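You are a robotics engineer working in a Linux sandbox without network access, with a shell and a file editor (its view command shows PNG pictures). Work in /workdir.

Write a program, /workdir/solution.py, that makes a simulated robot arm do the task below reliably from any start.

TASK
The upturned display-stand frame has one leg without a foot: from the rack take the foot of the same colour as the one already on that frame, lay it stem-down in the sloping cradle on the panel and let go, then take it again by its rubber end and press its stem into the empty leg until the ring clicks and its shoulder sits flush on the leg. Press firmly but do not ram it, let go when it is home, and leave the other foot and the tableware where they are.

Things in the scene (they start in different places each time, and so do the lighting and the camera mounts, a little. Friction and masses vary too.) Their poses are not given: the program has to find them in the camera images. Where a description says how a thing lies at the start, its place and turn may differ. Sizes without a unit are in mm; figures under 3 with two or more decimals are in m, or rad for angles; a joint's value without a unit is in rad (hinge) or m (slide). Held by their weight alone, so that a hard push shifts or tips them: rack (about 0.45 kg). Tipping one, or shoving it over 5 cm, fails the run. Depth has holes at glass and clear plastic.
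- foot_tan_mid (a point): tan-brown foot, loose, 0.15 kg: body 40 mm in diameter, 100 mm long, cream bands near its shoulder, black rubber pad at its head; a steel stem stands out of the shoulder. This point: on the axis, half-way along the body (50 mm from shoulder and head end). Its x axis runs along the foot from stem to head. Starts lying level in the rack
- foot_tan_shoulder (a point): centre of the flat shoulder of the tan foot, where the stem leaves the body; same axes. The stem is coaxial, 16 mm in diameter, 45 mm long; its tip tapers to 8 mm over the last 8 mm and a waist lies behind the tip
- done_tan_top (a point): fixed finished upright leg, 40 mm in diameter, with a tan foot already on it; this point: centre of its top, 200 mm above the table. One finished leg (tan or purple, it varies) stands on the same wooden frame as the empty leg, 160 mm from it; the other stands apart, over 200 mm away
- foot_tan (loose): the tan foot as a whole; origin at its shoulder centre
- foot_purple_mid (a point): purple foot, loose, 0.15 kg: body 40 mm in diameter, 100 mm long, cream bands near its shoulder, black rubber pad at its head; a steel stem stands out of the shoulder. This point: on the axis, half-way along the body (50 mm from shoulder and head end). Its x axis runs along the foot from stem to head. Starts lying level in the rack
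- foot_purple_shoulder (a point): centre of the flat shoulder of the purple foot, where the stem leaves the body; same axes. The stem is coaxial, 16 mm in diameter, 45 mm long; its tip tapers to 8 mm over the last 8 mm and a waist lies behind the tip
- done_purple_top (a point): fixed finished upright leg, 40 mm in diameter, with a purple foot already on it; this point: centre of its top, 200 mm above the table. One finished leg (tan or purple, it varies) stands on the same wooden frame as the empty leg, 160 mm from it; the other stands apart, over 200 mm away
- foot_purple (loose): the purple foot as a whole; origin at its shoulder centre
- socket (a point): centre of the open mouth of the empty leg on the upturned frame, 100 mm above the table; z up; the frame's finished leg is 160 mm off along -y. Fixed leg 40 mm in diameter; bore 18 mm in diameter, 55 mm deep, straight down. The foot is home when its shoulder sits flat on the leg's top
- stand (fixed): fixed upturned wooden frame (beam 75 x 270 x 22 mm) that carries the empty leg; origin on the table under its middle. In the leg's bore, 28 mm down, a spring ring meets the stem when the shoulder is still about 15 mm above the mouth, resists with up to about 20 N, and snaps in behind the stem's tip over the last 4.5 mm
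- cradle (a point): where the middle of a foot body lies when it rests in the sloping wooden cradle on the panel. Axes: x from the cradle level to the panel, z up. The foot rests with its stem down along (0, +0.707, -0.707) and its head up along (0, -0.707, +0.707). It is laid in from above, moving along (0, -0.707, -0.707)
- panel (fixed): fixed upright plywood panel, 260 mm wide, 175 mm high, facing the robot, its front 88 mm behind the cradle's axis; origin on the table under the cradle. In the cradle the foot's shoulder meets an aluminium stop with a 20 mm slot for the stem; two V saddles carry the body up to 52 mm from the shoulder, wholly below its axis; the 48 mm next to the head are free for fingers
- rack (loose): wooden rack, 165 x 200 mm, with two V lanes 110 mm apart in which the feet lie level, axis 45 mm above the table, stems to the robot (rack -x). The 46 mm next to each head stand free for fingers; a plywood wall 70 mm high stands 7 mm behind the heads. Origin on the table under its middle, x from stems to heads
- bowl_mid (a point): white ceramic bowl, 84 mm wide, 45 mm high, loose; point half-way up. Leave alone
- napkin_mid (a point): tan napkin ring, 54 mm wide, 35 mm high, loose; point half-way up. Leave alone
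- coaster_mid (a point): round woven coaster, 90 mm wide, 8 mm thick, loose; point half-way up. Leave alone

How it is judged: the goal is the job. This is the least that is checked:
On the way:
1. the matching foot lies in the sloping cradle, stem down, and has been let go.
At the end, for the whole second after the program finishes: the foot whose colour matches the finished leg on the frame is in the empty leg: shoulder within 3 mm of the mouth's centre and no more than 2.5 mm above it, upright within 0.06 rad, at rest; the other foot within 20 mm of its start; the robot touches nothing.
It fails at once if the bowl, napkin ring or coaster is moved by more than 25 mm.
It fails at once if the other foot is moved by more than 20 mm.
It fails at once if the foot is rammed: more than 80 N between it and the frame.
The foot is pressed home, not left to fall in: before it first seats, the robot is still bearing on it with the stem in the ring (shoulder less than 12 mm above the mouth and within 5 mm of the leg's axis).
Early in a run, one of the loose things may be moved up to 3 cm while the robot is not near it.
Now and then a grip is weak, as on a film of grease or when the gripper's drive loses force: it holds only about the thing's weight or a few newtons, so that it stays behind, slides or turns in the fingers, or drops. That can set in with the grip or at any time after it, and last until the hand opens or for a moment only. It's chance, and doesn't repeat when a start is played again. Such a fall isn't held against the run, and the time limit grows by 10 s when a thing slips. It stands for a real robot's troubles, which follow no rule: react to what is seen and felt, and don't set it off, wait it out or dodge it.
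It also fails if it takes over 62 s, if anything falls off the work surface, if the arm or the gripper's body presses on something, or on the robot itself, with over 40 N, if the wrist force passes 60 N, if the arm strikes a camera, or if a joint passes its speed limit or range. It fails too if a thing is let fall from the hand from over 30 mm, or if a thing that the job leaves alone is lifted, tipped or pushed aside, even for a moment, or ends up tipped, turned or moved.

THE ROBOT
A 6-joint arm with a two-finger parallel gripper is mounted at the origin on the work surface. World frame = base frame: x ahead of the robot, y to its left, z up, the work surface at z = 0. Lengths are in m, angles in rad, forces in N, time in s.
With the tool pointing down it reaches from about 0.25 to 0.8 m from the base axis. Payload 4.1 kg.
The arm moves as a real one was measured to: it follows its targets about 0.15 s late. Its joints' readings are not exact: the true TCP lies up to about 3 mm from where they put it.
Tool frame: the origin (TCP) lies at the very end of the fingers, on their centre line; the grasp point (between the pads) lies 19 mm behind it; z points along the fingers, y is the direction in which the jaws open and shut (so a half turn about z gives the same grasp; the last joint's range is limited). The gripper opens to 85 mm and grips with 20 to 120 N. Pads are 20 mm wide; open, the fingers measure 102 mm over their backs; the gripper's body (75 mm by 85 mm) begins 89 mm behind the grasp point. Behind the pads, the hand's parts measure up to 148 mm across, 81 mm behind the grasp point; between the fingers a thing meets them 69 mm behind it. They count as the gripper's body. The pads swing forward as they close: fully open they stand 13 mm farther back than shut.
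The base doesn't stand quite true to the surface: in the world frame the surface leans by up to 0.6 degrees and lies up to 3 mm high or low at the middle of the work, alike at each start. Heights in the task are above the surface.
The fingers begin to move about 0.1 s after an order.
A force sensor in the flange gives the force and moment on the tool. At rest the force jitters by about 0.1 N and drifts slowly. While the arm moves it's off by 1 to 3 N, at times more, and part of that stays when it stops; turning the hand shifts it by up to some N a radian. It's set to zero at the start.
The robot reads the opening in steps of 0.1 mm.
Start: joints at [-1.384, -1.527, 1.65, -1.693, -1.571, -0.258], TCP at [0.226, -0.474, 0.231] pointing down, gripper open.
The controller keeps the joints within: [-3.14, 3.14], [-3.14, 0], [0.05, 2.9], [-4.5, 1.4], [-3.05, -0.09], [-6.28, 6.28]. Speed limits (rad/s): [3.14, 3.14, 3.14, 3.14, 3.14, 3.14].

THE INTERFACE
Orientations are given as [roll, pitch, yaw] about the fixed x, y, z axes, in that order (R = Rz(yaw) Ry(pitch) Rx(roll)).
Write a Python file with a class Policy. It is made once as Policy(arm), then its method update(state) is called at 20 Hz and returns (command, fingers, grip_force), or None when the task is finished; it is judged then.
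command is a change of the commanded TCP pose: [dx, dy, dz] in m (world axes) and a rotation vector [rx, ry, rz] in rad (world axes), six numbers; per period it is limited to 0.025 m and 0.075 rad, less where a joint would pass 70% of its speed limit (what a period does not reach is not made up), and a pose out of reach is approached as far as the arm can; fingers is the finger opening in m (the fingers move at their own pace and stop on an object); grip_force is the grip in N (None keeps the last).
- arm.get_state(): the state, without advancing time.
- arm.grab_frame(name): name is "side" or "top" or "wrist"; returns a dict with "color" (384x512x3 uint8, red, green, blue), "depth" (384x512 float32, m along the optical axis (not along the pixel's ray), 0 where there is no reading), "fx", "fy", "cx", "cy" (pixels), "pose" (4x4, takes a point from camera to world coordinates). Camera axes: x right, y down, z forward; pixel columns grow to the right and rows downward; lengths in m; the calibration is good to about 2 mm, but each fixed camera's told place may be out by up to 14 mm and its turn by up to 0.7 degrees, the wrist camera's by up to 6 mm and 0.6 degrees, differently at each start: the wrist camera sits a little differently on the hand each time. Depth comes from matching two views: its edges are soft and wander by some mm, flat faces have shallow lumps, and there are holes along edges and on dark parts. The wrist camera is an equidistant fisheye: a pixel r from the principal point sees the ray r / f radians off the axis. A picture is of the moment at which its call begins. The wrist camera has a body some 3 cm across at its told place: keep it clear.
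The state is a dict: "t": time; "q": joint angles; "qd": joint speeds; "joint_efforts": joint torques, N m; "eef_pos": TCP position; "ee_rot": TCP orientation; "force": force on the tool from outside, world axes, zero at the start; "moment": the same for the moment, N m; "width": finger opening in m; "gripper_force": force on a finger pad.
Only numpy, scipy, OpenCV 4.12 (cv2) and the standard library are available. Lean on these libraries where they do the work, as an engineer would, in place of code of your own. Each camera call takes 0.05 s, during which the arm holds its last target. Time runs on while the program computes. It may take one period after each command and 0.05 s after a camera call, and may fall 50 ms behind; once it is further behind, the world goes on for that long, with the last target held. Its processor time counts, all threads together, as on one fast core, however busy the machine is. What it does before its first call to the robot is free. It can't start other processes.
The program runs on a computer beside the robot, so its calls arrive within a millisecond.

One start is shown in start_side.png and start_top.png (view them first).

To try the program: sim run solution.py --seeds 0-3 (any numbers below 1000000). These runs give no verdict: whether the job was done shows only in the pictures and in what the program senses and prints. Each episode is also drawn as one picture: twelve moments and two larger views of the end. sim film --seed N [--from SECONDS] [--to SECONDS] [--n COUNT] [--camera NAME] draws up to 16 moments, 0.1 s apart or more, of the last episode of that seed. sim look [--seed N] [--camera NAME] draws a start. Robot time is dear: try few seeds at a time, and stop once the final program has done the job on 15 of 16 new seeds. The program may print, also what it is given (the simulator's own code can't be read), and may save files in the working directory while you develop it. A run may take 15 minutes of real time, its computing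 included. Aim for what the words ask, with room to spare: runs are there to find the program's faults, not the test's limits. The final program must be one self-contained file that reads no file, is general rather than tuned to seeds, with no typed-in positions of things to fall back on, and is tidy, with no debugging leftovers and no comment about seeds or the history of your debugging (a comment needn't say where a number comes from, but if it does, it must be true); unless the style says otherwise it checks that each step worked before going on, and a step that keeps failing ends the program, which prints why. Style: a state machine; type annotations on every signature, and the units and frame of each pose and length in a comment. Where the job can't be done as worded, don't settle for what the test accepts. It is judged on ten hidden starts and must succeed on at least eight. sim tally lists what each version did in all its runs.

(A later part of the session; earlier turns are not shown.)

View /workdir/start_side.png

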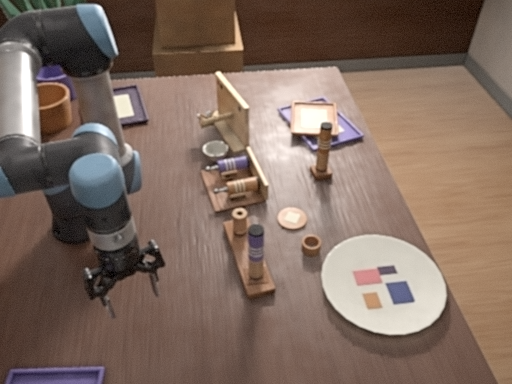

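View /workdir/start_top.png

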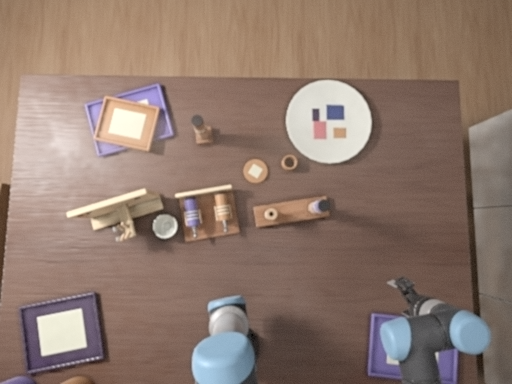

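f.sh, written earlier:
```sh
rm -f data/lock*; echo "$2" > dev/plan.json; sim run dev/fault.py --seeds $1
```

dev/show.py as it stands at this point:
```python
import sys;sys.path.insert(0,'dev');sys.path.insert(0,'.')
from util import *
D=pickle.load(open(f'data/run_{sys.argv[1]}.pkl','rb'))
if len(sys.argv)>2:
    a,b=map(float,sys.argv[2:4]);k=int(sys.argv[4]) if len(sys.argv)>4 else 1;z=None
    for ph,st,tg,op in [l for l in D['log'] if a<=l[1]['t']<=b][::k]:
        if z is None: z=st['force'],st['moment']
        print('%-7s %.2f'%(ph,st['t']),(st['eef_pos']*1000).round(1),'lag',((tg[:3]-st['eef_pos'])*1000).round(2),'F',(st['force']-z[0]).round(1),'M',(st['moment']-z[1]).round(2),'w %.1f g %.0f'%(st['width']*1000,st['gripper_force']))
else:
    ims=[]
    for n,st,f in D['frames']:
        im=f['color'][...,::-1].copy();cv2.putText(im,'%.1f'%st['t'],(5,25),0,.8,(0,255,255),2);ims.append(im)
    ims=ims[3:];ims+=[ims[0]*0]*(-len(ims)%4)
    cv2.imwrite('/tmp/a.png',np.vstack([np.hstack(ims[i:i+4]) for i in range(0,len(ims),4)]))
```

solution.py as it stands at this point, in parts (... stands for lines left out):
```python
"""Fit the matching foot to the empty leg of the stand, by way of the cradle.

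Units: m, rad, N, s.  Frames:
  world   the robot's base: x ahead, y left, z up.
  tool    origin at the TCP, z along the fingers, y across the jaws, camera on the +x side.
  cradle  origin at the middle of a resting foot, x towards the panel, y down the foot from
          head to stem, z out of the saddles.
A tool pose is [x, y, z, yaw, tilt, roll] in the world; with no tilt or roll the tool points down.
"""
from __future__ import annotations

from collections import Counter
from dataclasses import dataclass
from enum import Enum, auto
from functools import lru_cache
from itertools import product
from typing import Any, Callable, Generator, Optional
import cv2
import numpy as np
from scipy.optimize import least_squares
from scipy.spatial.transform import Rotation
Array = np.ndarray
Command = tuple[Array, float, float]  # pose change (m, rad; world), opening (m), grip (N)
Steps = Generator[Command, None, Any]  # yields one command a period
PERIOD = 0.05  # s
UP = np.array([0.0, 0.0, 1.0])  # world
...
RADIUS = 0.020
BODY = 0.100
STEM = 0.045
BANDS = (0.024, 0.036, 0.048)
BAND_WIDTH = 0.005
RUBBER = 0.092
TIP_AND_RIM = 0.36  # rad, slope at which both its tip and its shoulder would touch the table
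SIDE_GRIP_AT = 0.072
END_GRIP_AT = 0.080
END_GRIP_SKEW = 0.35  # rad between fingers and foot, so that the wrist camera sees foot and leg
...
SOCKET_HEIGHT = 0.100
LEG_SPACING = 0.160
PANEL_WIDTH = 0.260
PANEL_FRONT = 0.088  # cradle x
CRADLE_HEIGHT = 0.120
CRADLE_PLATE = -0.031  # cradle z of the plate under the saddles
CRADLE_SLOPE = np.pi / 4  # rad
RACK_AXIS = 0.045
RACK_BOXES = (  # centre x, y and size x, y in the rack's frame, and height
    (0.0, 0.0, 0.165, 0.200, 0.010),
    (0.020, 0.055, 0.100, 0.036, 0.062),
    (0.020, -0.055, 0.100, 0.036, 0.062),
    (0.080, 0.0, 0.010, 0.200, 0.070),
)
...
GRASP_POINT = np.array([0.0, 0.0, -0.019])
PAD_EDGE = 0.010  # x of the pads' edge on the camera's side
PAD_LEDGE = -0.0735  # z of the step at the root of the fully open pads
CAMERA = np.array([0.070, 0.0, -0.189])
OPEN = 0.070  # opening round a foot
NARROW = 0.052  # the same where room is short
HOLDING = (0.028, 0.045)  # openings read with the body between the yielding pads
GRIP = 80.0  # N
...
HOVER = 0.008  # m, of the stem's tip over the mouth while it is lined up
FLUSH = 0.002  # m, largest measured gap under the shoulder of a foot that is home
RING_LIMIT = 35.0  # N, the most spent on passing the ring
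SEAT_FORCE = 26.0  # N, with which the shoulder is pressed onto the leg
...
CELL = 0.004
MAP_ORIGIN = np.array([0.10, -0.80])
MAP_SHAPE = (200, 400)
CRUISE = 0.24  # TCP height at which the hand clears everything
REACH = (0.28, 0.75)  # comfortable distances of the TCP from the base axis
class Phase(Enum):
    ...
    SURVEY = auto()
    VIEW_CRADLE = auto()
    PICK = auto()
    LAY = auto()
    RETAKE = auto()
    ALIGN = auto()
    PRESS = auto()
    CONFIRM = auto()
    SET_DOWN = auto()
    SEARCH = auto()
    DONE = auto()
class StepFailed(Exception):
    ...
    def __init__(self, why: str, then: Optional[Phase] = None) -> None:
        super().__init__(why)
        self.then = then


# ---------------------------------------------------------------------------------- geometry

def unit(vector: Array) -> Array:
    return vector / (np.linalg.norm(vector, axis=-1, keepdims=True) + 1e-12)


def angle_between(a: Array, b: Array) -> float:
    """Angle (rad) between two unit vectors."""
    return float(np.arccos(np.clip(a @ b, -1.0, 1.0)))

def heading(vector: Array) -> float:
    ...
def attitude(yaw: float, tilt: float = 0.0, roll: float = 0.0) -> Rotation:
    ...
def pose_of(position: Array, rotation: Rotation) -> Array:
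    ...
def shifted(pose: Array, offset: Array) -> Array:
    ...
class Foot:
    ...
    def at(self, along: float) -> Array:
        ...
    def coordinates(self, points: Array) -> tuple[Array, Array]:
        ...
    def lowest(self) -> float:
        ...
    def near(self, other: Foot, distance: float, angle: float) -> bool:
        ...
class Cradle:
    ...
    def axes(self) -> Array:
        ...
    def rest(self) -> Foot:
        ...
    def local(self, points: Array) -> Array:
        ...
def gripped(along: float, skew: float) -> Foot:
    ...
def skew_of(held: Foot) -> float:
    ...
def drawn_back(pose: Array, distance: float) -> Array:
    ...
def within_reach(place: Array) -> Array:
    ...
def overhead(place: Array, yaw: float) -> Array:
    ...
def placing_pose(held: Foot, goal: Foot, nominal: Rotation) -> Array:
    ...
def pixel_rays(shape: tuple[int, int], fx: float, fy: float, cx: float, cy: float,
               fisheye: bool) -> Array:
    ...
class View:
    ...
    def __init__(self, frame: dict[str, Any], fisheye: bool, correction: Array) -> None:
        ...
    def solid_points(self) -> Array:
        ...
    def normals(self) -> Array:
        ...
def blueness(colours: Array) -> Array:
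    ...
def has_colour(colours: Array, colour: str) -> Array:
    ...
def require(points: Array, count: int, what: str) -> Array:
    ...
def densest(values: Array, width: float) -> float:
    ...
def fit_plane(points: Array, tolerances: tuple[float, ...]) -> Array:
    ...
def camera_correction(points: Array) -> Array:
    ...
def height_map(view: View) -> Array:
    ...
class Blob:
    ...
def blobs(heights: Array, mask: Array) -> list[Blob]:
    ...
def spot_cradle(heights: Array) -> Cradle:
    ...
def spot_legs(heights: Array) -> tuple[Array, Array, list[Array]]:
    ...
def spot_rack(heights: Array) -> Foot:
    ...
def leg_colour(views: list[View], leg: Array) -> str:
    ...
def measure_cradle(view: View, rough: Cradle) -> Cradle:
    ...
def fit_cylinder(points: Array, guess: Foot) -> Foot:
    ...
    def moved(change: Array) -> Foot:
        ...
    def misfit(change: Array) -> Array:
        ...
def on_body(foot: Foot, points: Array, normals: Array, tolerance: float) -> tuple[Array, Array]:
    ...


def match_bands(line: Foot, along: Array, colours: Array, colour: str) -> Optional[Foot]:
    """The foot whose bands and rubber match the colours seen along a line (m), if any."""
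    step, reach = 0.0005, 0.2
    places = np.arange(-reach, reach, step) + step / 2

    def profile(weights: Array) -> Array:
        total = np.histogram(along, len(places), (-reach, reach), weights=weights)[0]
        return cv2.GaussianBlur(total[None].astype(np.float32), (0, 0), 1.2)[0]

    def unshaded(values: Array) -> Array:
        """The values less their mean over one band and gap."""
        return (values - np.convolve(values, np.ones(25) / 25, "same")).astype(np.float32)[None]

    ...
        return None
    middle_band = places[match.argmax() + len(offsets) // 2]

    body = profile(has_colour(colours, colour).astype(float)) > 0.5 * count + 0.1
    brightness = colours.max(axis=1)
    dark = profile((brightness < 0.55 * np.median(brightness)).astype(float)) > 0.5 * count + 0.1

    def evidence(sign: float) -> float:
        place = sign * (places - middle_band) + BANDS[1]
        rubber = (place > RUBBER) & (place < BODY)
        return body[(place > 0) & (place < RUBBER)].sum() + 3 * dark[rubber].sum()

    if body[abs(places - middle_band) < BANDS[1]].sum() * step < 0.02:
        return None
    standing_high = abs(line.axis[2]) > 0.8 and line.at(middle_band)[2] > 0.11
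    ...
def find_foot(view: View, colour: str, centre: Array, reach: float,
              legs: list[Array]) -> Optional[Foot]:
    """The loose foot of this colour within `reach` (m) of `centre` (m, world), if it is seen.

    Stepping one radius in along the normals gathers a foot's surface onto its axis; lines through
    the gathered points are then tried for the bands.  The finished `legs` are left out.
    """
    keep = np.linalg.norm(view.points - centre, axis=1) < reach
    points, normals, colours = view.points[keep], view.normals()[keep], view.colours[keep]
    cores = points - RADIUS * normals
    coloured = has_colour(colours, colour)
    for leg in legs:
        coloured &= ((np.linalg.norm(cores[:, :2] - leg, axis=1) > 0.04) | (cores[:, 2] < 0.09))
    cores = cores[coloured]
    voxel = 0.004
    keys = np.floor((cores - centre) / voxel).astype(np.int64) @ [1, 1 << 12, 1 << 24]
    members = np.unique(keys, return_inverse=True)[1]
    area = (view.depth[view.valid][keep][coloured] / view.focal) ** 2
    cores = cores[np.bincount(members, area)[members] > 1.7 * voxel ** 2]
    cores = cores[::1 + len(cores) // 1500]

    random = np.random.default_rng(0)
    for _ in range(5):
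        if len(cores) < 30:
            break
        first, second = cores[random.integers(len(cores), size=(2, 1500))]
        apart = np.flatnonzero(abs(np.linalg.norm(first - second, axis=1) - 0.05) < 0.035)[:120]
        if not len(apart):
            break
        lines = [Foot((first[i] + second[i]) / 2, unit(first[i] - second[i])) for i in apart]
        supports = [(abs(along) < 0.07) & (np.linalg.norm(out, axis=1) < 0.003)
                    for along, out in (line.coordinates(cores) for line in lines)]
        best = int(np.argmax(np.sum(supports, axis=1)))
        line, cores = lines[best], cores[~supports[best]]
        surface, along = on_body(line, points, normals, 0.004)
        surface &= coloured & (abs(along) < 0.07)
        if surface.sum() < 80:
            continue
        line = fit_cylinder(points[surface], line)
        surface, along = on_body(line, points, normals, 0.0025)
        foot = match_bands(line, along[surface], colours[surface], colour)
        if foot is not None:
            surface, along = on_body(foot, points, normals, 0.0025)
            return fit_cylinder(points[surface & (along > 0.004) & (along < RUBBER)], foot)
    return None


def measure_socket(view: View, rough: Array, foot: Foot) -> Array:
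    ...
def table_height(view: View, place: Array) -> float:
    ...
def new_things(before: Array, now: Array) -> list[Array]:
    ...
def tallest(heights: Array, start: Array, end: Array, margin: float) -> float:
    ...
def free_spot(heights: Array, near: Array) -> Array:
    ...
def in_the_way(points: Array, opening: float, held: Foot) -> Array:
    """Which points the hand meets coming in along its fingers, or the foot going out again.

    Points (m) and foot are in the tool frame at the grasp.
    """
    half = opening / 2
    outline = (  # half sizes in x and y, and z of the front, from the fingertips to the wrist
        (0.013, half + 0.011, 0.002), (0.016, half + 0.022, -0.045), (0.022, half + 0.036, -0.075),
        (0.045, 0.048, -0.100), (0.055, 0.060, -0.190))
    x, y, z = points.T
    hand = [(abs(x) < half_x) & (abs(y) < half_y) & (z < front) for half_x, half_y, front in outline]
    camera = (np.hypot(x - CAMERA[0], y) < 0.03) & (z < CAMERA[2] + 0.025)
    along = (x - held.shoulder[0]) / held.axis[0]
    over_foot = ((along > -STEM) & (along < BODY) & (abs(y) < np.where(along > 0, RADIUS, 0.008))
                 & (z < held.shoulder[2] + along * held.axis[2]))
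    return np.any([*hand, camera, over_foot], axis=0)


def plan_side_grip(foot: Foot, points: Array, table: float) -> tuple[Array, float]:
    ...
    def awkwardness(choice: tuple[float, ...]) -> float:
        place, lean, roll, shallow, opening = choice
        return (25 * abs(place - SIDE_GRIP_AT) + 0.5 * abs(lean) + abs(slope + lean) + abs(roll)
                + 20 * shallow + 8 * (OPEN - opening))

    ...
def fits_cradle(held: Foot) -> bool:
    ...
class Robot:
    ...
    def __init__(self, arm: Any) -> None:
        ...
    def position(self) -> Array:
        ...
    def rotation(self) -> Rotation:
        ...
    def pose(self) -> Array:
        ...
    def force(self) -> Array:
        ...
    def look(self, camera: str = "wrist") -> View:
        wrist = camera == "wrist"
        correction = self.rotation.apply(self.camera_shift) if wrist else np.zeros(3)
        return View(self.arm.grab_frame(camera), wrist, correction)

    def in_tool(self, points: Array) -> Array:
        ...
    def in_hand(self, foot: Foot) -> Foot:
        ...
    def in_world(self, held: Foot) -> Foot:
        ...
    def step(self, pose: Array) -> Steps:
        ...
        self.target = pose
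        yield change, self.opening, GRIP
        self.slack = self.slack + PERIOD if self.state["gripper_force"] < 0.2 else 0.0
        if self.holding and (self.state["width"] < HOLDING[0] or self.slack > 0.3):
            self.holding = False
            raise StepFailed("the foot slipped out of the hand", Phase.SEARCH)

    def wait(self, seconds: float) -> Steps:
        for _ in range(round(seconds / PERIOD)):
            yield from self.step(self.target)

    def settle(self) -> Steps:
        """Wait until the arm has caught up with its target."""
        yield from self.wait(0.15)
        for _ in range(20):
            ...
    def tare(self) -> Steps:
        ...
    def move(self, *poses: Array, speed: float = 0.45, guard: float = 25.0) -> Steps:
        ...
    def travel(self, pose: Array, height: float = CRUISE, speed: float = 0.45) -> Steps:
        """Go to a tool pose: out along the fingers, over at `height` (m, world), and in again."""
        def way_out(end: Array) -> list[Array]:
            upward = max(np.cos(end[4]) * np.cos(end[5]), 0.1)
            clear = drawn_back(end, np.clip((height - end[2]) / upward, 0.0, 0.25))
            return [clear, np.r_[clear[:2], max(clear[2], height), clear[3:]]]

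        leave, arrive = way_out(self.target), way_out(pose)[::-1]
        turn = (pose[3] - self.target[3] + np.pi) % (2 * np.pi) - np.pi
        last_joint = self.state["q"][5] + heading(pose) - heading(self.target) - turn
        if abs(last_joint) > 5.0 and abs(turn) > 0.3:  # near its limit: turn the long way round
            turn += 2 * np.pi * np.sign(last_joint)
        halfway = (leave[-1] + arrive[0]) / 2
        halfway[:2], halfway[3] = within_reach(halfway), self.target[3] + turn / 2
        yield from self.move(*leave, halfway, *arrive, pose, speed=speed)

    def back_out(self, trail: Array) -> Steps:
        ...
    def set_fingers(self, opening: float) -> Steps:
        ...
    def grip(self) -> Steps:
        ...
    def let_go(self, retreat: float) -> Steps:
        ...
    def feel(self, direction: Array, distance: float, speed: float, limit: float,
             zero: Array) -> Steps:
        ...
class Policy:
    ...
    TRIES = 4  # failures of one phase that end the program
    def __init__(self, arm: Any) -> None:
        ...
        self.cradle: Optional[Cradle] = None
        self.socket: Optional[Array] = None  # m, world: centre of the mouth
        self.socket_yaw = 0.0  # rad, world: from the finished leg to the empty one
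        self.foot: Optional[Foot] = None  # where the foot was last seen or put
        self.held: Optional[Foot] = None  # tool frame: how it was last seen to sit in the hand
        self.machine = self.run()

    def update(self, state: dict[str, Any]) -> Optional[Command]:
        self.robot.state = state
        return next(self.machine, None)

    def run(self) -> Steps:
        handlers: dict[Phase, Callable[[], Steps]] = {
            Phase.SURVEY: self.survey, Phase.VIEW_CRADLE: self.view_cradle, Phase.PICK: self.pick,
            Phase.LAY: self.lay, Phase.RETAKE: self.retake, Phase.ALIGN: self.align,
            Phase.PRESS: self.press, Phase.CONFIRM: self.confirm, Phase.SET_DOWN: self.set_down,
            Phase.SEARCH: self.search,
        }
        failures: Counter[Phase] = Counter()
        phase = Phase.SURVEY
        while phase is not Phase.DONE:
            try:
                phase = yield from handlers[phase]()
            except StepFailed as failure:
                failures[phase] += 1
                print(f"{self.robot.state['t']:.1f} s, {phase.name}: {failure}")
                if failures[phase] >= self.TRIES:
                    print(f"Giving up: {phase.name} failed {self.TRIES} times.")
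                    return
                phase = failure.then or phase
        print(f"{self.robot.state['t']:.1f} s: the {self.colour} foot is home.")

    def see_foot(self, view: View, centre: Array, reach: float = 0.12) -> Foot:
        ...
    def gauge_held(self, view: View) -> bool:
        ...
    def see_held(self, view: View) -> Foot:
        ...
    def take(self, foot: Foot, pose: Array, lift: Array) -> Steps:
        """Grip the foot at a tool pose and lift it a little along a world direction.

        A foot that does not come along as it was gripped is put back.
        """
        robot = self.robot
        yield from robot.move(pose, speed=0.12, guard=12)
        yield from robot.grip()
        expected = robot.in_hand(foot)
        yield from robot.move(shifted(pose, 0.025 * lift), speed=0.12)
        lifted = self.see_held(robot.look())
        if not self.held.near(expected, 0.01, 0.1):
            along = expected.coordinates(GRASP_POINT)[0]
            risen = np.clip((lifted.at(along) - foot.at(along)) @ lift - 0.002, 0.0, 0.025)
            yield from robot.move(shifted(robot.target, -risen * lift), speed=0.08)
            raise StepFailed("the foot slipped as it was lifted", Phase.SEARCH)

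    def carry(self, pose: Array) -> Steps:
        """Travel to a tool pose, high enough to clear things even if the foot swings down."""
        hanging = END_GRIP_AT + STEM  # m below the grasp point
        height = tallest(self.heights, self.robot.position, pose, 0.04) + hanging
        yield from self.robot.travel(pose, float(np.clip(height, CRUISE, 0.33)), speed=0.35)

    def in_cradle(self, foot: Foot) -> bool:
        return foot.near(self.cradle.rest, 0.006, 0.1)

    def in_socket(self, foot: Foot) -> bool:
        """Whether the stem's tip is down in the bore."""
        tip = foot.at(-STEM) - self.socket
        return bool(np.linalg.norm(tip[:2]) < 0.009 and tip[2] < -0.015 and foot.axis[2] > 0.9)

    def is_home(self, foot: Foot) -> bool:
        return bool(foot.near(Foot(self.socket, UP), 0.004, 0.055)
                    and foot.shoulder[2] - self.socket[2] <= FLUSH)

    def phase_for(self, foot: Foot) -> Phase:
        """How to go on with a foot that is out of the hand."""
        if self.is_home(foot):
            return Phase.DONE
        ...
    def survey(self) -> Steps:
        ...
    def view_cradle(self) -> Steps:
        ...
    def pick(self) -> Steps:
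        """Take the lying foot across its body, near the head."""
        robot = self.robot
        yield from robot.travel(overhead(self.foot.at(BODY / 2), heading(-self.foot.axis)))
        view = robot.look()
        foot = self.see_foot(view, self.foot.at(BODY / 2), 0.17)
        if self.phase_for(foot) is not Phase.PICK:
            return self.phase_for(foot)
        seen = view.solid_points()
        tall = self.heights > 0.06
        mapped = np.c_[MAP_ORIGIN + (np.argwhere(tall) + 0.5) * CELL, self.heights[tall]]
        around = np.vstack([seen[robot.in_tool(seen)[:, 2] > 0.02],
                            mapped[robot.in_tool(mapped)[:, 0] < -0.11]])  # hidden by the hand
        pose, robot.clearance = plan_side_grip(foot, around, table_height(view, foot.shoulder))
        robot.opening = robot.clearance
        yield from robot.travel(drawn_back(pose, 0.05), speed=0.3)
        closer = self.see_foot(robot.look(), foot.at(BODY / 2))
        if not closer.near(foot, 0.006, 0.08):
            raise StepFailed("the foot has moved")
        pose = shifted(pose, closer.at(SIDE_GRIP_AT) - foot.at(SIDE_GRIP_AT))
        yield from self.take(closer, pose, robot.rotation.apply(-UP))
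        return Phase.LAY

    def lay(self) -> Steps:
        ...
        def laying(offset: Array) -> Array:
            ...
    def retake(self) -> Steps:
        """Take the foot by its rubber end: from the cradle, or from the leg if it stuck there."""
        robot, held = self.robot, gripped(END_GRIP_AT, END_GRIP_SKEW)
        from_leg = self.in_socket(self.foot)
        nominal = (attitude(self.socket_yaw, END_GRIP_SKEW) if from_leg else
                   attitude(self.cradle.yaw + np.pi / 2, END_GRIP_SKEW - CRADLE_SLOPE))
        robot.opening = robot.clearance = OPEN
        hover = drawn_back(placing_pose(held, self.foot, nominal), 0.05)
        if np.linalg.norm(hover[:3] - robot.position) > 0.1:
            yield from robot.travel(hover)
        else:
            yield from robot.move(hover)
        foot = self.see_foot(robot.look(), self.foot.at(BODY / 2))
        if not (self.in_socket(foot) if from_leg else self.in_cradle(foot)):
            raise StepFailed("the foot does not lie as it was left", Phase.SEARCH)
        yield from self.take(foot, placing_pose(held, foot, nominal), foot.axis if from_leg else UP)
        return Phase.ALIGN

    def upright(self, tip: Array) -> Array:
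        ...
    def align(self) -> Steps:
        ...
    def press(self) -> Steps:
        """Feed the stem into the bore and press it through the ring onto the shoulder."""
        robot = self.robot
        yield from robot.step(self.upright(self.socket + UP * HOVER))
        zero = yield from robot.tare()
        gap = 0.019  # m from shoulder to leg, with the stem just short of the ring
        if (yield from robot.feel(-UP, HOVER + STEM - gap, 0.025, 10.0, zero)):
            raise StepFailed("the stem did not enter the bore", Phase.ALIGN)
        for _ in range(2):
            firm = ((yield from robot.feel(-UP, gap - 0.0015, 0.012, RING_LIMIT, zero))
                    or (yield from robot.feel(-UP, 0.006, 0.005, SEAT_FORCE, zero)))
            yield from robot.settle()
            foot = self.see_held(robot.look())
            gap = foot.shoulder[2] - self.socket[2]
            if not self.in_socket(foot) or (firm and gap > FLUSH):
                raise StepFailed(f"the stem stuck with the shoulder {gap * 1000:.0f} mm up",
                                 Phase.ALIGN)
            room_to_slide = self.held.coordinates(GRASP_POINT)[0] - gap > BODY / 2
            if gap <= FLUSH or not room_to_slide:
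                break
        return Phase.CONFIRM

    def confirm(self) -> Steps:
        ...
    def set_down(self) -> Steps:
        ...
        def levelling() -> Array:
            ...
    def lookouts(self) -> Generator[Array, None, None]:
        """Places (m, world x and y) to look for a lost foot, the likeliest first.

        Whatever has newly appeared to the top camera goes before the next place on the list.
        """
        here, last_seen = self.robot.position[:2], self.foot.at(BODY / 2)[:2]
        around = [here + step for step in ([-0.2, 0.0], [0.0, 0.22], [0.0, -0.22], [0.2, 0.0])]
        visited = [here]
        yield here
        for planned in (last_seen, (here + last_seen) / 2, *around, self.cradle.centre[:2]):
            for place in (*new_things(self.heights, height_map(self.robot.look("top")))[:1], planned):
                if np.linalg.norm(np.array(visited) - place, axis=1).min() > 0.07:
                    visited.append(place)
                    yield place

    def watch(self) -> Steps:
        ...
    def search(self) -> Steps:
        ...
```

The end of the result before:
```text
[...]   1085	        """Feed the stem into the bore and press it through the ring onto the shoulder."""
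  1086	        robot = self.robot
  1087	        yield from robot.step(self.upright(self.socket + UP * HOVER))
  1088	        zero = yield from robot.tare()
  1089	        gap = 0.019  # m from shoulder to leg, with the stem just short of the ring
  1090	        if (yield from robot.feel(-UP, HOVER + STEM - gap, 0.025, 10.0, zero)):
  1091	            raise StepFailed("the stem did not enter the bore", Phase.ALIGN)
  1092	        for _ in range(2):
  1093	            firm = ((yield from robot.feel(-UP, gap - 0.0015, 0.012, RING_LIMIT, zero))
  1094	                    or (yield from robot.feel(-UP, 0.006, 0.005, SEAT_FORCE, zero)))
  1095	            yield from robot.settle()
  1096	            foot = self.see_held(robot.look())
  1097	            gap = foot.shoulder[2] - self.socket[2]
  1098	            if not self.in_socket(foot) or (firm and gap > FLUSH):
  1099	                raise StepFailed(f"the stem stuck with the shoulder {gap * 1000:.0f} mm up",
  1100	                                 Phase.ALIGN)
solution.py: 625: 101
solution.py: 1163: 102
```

```bash
cd /workdir; python3 - <<'E'
t=open('solution.py').read()
def rep(a,b):
    global t
    assert t.count(a)==1,a
    t=t.replace(a,b)
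rep("        expected = robot.in_hand(foot)\n","        expected = self.held = robot.in_hand(foot)\n")
rep('''near the head."""
        robot = self.robot
''','''near the head."""
        robot = self.robot
        if robot.holding:
            return Phase.LAY
''')
rep('''        from_leg = self.in_socket(self.foot)
''','''        if robot.holding:
            return Phase.ALIGN
        from_leg = self.in_socket(self.foot)
''')
rep('''(firm and gap > FLUSH):
''','''(firm and gap > FLUSH):
                yield from robot.feel(UP, 0.008, 0.02, RING_LIMIT, zero)
                yield from robot.settle()
''')
rep("axis=1) > 0.04) | (cores[:, 2] < 0.09))","axis=1) > 0.055) | (cores[:, 2] < 0.09))")
rep("hand = [(abs(x) < half_x) & (abs(y) < half_y) & (z < front) for half_x, half_y, front in outline]","hand = [(abs(x) < to_x) & (abs(y) < to_y) & (z < front) for to_x, to_y, front in outline]")
rep('''            for place in (*new_things(self.heights, height_map(self.robot.look("top")))[:1], planned):
''','''            appeared = new_things(self.heights, height_map(self.robot.look("top")))
            for place in (*appeared[:1], planned):
''')
rep('''-> View:
        wrist = camera''','''-> View:
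        """Take a picture; the arm should be at rest."""
        wrist = camera''')
rep('''    def wait(self, seconds: float) -> Steps:
''','''    def wait(self, seconds: float) -> Steps:
        """Hold the target."""
''')
rep('''    def in_cradle(self, foot: Foot) -> bool:
''','''    def in_cradle(self, foot: Foot) -> bool:
        """Whether the foot lies in the saddles, against the stop."""
''')
rep('''    def is_home(self, foot: Foot) -> bool:
''','''    def is_home(self, foot: Foot) -> bool:
        """Whether the foot stands upright with its shoulder on the leg."""
''')
rep('''    def run(self) -> Steps:
''','''    def run(self) -> Steps:
        """Go from phase to phase until the foot is home or one phase keeps failing."""
''')
rep('''Optional[Command]:
        self.robot.state''','''Optional[Command]:
        """The next command, or None when the program has ended."""
        self.robot.state''')
rep('''def unit(vector: Array) -> Array:
''','''def unit(vector: Array) -> Array:
    """The vector, or each row, scaled to length 1."""
''')
rep('''        print(f"{self.robot.state['t']:.1f} s: the {self.colour} foot is home.")
''','''        offset = (self.foot.shoulder - self.socket) * 1000  # mm, world
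        print(f"{self.robot.state['t']:.1f} s: the {self.colour} foot is home: shoulder "
              f"{offset[2]:.1f} mm up, {np.hypot(*offset[:2]):.1f} mm off centre, "
              f"leaning {angle_between(self.foot.axis, UP):.3f} rad.")
''')
rep('''        def way_out(end: Array) -> list[Array]:
''','''        def way_out(end: Array) -> list[Array]:
            """The tool poses that lead from one end of the trip up to the height."""
''')
rep('''        place, lean, roll, shallow, opening = choice
''','''        """Cost of a place on the foot (m), lean and roll (rad), shallowness and opening (m)."""
        place, lean, roll, shallow, opening = choice
''')
rep('''    def profile(weights: Array) -> Array:
''','''    def profile(weights: Array) -> Array:
        """The points' weights summed at each place (m) along the line."""
''')
rep('''    def evidence(sign: float) -> float:
''','''    def evidence(sign: float) -> float:
        """How well body and rubber agree with the head lying this way along the line."""
''')
rep("A tool pose is [x,","A Foot is in the world frame, except that one named `held` is in the tool frame.\nA tool pose is [x,")
open('solution.py','w').write(t)
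E
awk 'length>100{print FILENAME": "FNR": "length}' solution.py; python3 -m pyflakes solution.py 2>/dev/null; sim run solution.py --seeds 1000-1003
```

```text
seed 1000: ran (29.9 s, 0.2 s of it while the program computed)
  peaks (forces smoothed over 0.04 s; joint_speed as a share of its limit): {'wrist_N': 28.41, 'joint_speed': 0.59}
  printed:
    28.6 s: the purple foot is home: shoulder -0.1 mm up, 0.9 mm off centre, leaning 0.006 rad.
seed 1001: ran (30.36 s, 0.11 s of it while the program computed)
  peaks (forces smoothed over 0.04 s; joint_speed as a share of its limit): {'wrist_N': 29.17, 'joint_speed': 0.6}
  printed:
    29.0 s: the purple foot is home: shoulder 0.5 mm up, 0.3 mm off centre, leaning 0.015 rad.
seed 1002: ran (29.62 s, 0.17 s of it while the program computed)
  peaks (forces smoothed over 0.04 s; joint_speed as a share of its limit): {'wrist_N': 28.44, 'joint_speed': 0.58}
  printed:
    28.3 s: the purple foot is home: shoulder 0.4 mm up, 0.1 mm off centre, leaning 0.023 rad.
seed 1003: ran (29.84 s, 0.19 s of it while the program computed)
  peaks (forces smoothed over 0.04 s; joint_speed as a share of its limit): {'wrist_N': 27.26, 'joint_speed': 0.58}
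  printed:
    28.5 s: the tan foot is home: shoulder 0.5 mm up, 1.0 mm off centre, leaning 0.023 rad.
seed 1000 drawn, picture: /workdir/pics/film_71_1000.png
seed 1001 drawn, picture: /workdir/pics/film_71_1001.png
seed 1002 drawn, picture: /workdir/pics/film_71_1002.png
seed 1003 drawn, picture: /workdir/pics/film_71_1003.png
4 run
```

```bash
cd /workdir; sim run solution.py --seeds 1004-1007; cat > dev/mont.py <<'E'
import sys,glob,cv2,numpy as np
rows=[]
for s in sys.argv[1:]:
    import os
    p=max(glob.glob(f'pics/film_*_{s}.png'),key=os.path.getmtime);im=cv2.imread(p)
    a=cv2.resize(im[:225,:300],(480,360));b=cv2.resize(im[450:675,900:],(480,360));c=cv2.resize(im[675:],(960,360))
    r=np.hstack([a,b,c]);cv2.putText(r,s,(5,50),0,.9,(0,255,0),2);rows.append(r)
cv2.imwrite('/tmp/a.png',np.vstack(rows))
E
python3 dev/mont.py 1000 1001 1002 1003; cp /tmp/a.png /tmp/b.png; python3 dev/mont.py 1004 1005 1006 1007
```

View /tmp/b.png

View /tmp/a.png

```text
seed 1004: ran (30.73 s, 0.28 s of it while the program computed)
  peaks (forces smoothed over 0.04 s; joint_speed as a share of its limit): {'wrist_N': 27.74, 'joint_speed': 0.58}
  printed:
    29.4 s: the tan foot is home: shoulder 0.2 mm up, 0.4 mm off centre, leaning 0.018 rad.
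seed 1005: ran (30.27 s, 0.07 s of it while the program computed)
  peaks (forces smoothed over 0.04 s; joint_speed as a share of its limit): {'wrist_N': 26.33, 'joint_speed': 0.6}
  printed:
    28.9 s: the purple foot is home: shoulder -0.2 mm up, 0.3 mm off centre, leaning 0.009 rad.
seed 1006: ran (29.96 s, 0.31 s of it while the program computed)
  peaks (forces smoothed over 0.04 s; joint_speed as a share of its limit): {'wrist_N': 28.6, 'joint_speed': 0.59}
  printed:
    28.6 s: the tan foot is home: shoulder 0.1 mm up, 0.6 mm off centre, leaning 0.009 rad.
seed 1007: ran (30.3 s, 0.3 s of it while the program computed)
  peaks (forces smoothed over 0.04 s; joint_speed as a share of its limit): {'wrist_N': 28.82, 'joint_speed': 0.57}
  printed:
    28.9 s: the tan foot is home: shoulder 0.4 mm up, 0.3 mm off centre, leaning 0.014 rad.
seed 1004 drawn, picture: /workdir/pics/film_75_1004.png
seed 1005 drawn, picture: /workdir/pics/film_75_1005.png
seed 1006 drawn, picture: /workdir/pics/film_75_1006.png
seed 1007 drawn, picture: /workdir/pics/film_75_1007.png
4 run
```

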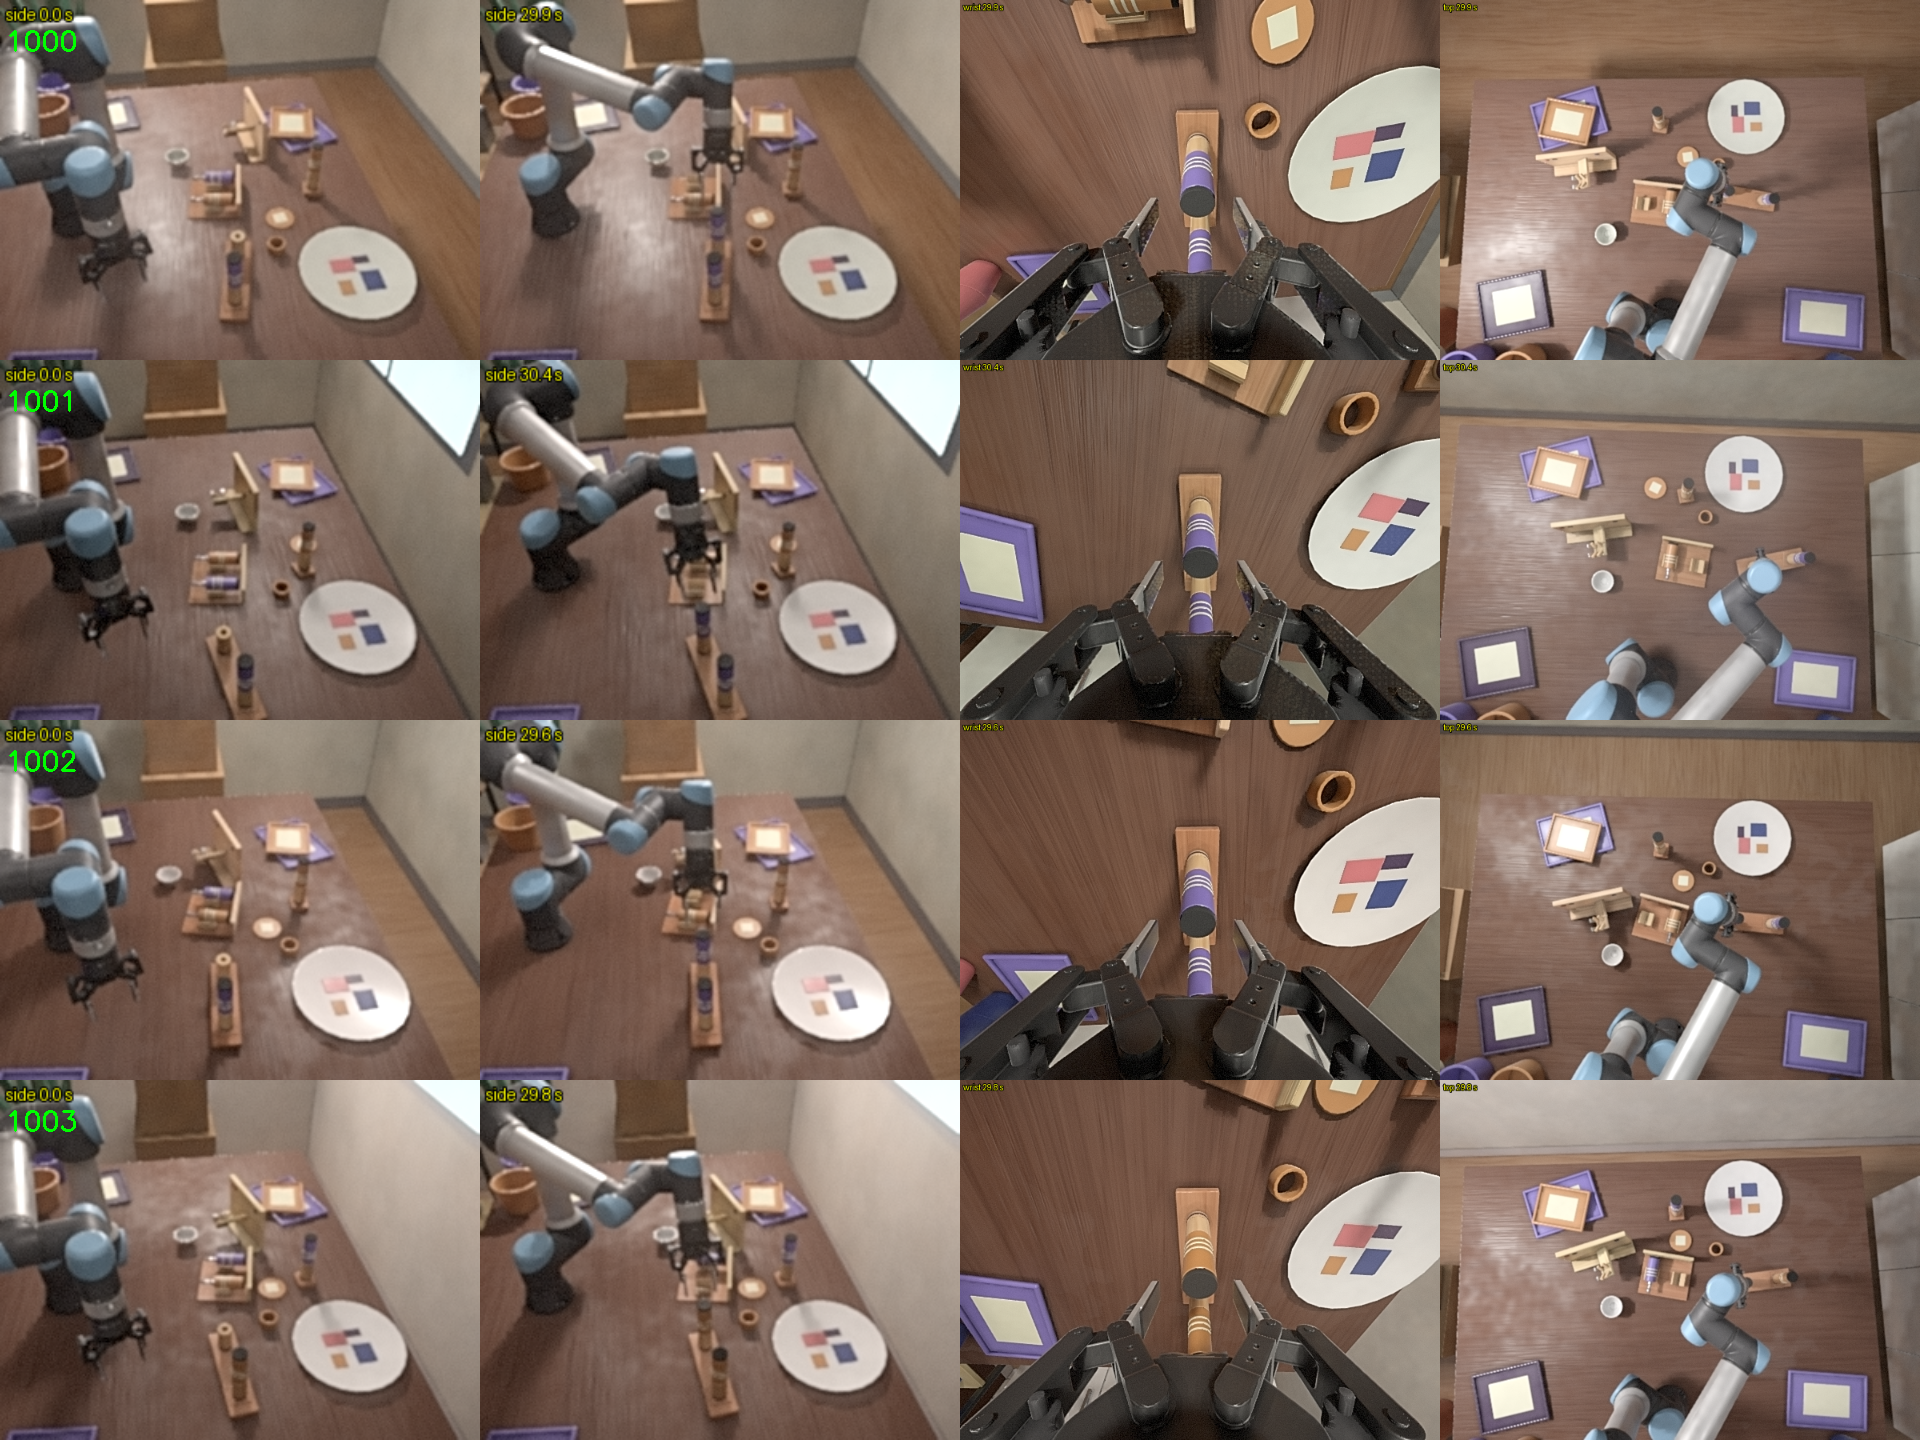

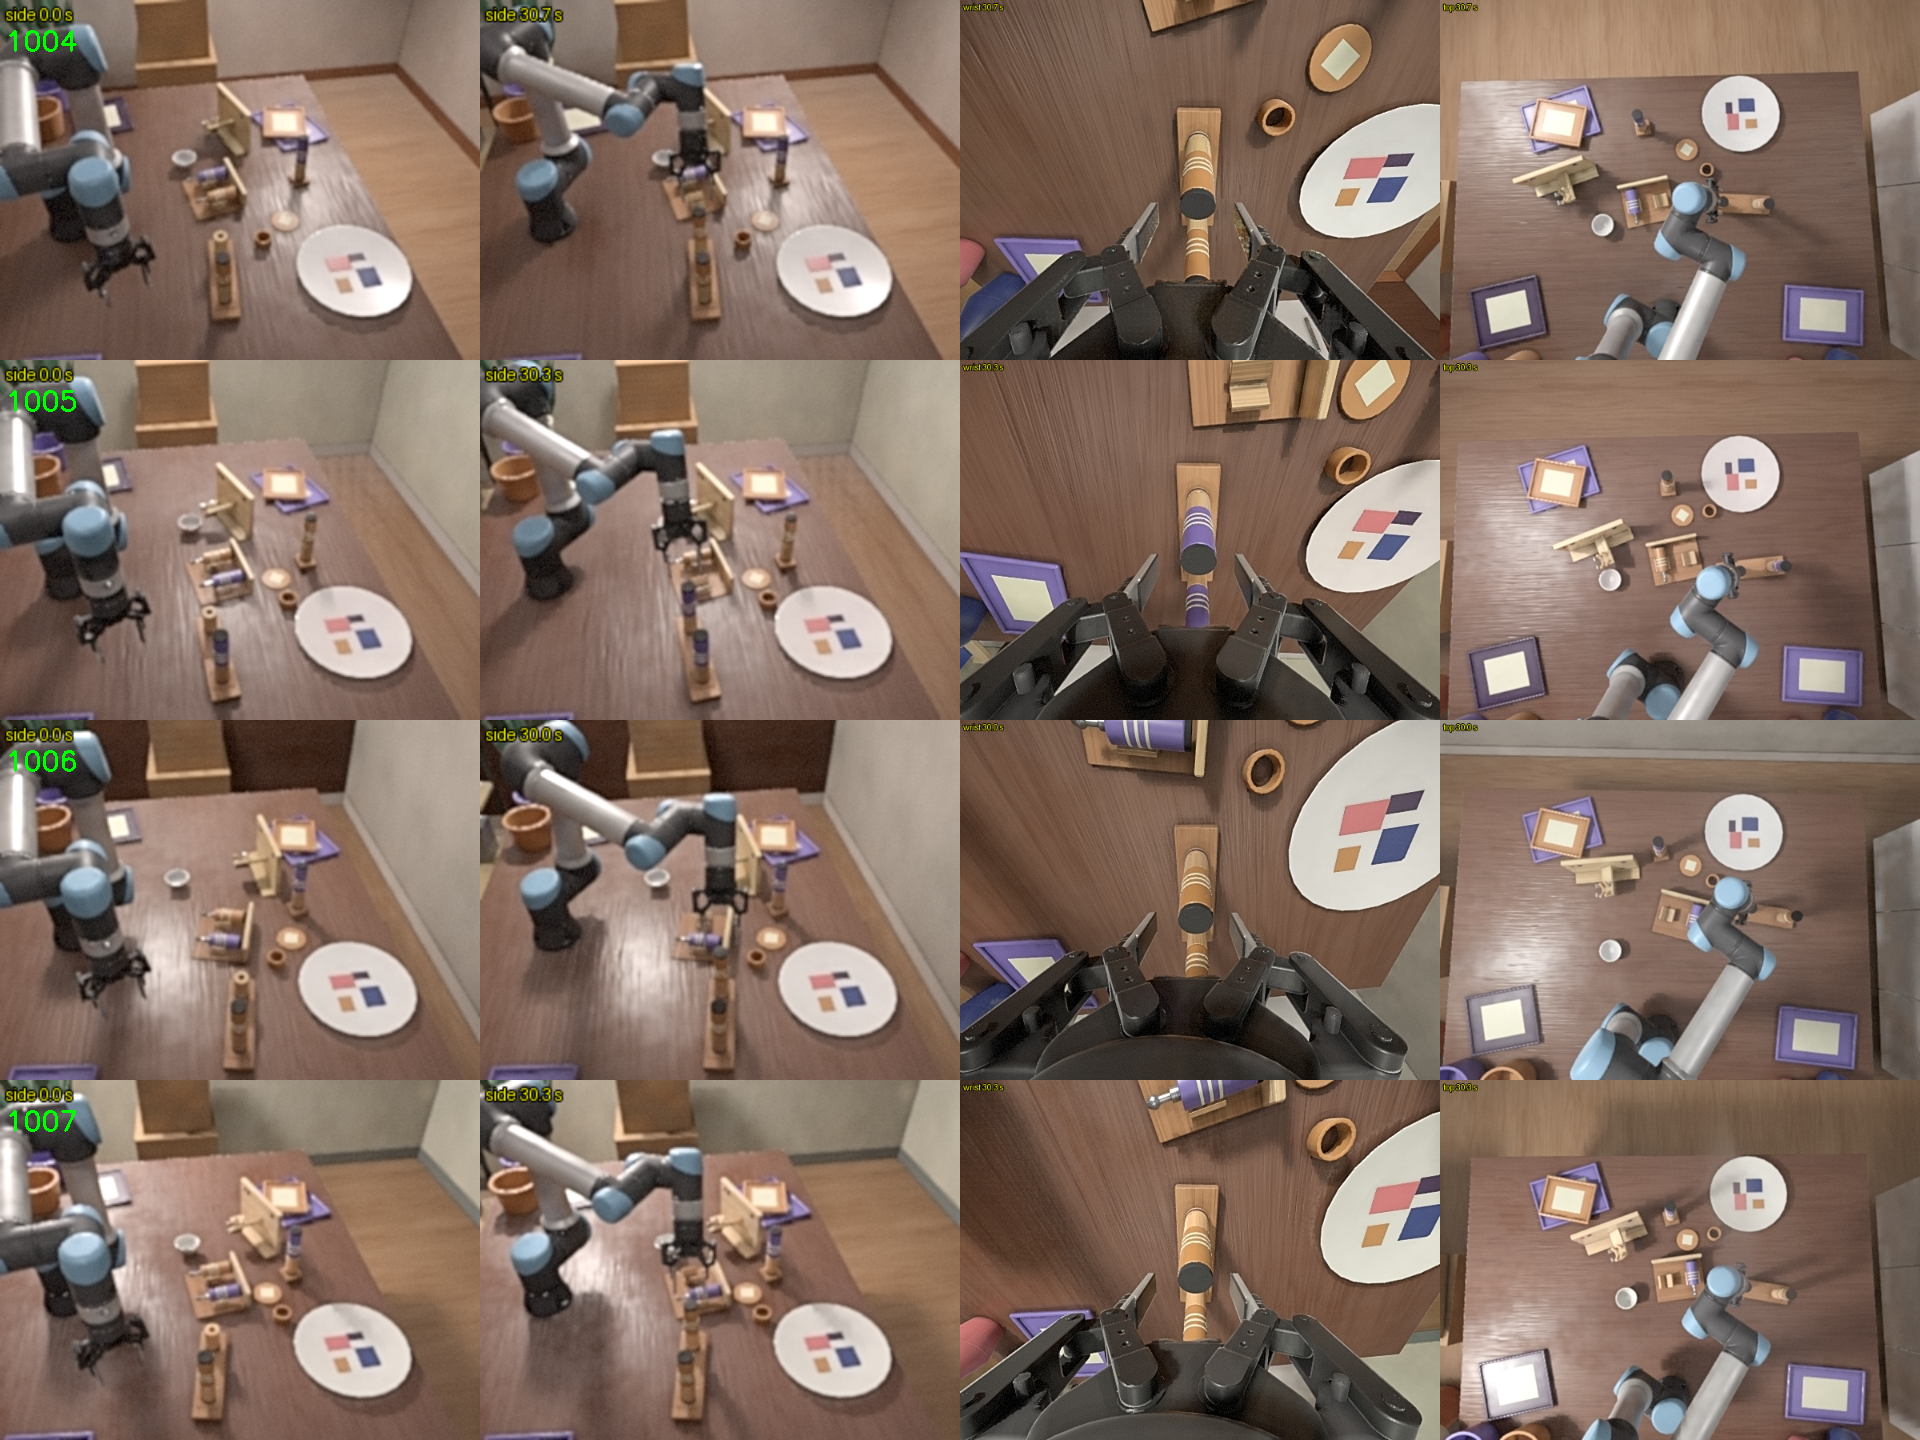

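```bash
cd /workdir; sh dev/f.sh 23-25 '[["align",2.0,0.045,0.3],["lay",1.7,0.045,0.3],["align",1.2,0.045,0.3]]' | grep -v -E "^ +[0-9.]+ (lay|retake|align|press|confirm)"
```

```text
seed 23: ran (49.24 s, 0.34 s of it while the program computed)
  peaks (forces smoothed over 0.04 s; joint_speed as a share of its limit): {'wrist_N': 29.31, 'joint_speed': 0.59}
  printed:
    FAULT ['align', 1.2, 0.045, 0.3]
       5.1 pick [0.438 0.077 0.049] [ 0.998 -0.069 -0.004] hand [ 58.   58.9 191.1] [-1.     0.031  0.004] 
       6.6 pick [0.437 0.077 0.049] [ 0.997 -0.071 -0.003] hand [72.7  0.4 31.5] [-1.    -0.002 -0.002] 
       8.7 pick [0.438 0.077 0.072] [ 0.997 -0.071 -0.004] hand [ 71.9   0.1 -18. ] [-1.    -0.002 -0.   ] 
       fault on at 20.4
       20.6 !! grip force fell to 0.0
    20.9 s, ALIGN: the foot slipped out of the hand
    saved 29618417
       24.0 pick [0.631 0.233 0.023] [ 0.526 -0.85  -0.003] hand [ 50.5   1.8 216.8] [-1.    -0.004  0.004] 
       25.4 pick [0.63  0.235 0.022] [ 0.524 -0.852  0.005] hand [73.6  0.  37.9] [-1.    -0.003 -0.009] 
       27.6 pick [0.63  0.235 0.046] [ 0.525 -0.851  0.009] hand [ 72.5   0.1 -11. ] [-1.    -0.001 -0.013] 
    47.9 s: the tan foot is home: shoulder 1.4 mm up, 0.7 mm off centre, leaning 0.016 rad.
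    saved 29618417
seed 24: ran (50.24 s, 1.99 s of it while the program computed)
  peaks (forces smoothed over 0.04 s; joint_speed as a share of its limit): {'wrist_N': 10.82, 'joint_speed': 0.57}
  printed:
    FAULT ['align', 2.0, 0.045, 0.3]
       5.1 pick [ 0.443 -0.005  0.049] [ 0.999  0.038 -0.018] hand [ 47.3  33.3 190.6] [-0.999  0.038  0.018] 
       6.5 pick [ 0.443 -0.004  0.049] [ 0.999  0.031 -0.011] hand [71.2  0.8 31.3] [-1.    -0.006 -0.007] 
       8.6 pick [ 0.444 -0.004  0.073] [ 1.     0.028 -0.013] hand [ 71.8   0.6 -17.6] [-1.    -0.009 -0.006] 
       fault on at 21.0
       21.2 !! grip force fell to 0.0
    21.5 s, ALIGN: the foot slipped out of the hand
    saved 29576885
    25.2 s, PICK: the foot is not where it was expected
    saved 29576885
    33.6 s, PICK: the foot is not where it was expected
    saved 29576885
    43.9 s, PICK: the foot is not where it was expected
    saved 29576885
    48.8 s, PICK: the foot is not where it was expected
    Giving up: PICK failed 4 times.
    saved 29576885
seed 25: ran (38.54 s, 0.69 s of it while the program computed)
  peaks (forces smoothed over 0.04 s; joint_speed as a share of its limit): {'wrist_N': 27.99, 'joint_speed': 0.58}
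  printed:
    FAULT ['lay', 1.7, 0.045, 0.3]
       5.2 pick [0.47  0.026 0.047] [ 1.     0.002 -0.009] hand [ 44.4  55.6 192.8] [-1.     0.003  0.009] 
       6.8 pick [0.471 0.027 0.049] [ 1.     0.003 -0.012] hand [70.5  1.  29.8] [-1.     0.001  0.003] 
       8.9 pick [0.471 0.027 0.073] [ 1.    -0.004 -0.012] hand [ 72.    0.3 -18.5] [-1.    -0.006  0.003] 
       fault on at 10.7
       10.8 !! grip force fell to 0.0
    11.1 s, LAY: the foot slipped out of the hand
    saved 29581821
       14.1 pick [0.393 0.233 0.023] [ 0.524 -0.852 -0.007] hand [ 51.1  -0.7 217. ] [-1.     0.016  0.008] 
       15.7 pick [0.394 0.233 0.024] [ 0.518 -0.855 -0.005] hand [71.5  1.  40.9] [-1.    -0.007 -0.001] 
       17.3 !! grip force fell to 35.9
       17.8 pick [0.397 0.234 0.041] [ 0.538 -0.841  0.055] hand [71.5 -0.4 -0.8] [-0.998  0.002 -0.065] 
    37.1 s: the tan foot is home: shoulder 0.6 mm up, 0.4 mm off centre, leaning 0.018 rad.
    saved 29581821
seed 23 drawn, picture: /workdir/pics/film_78_23.png
seed 24 drawn, picture: /workdir/pics/film_78_24.png
seed 25 drawn, picture: /workdir/pics/film_78_25.png
3 run
```

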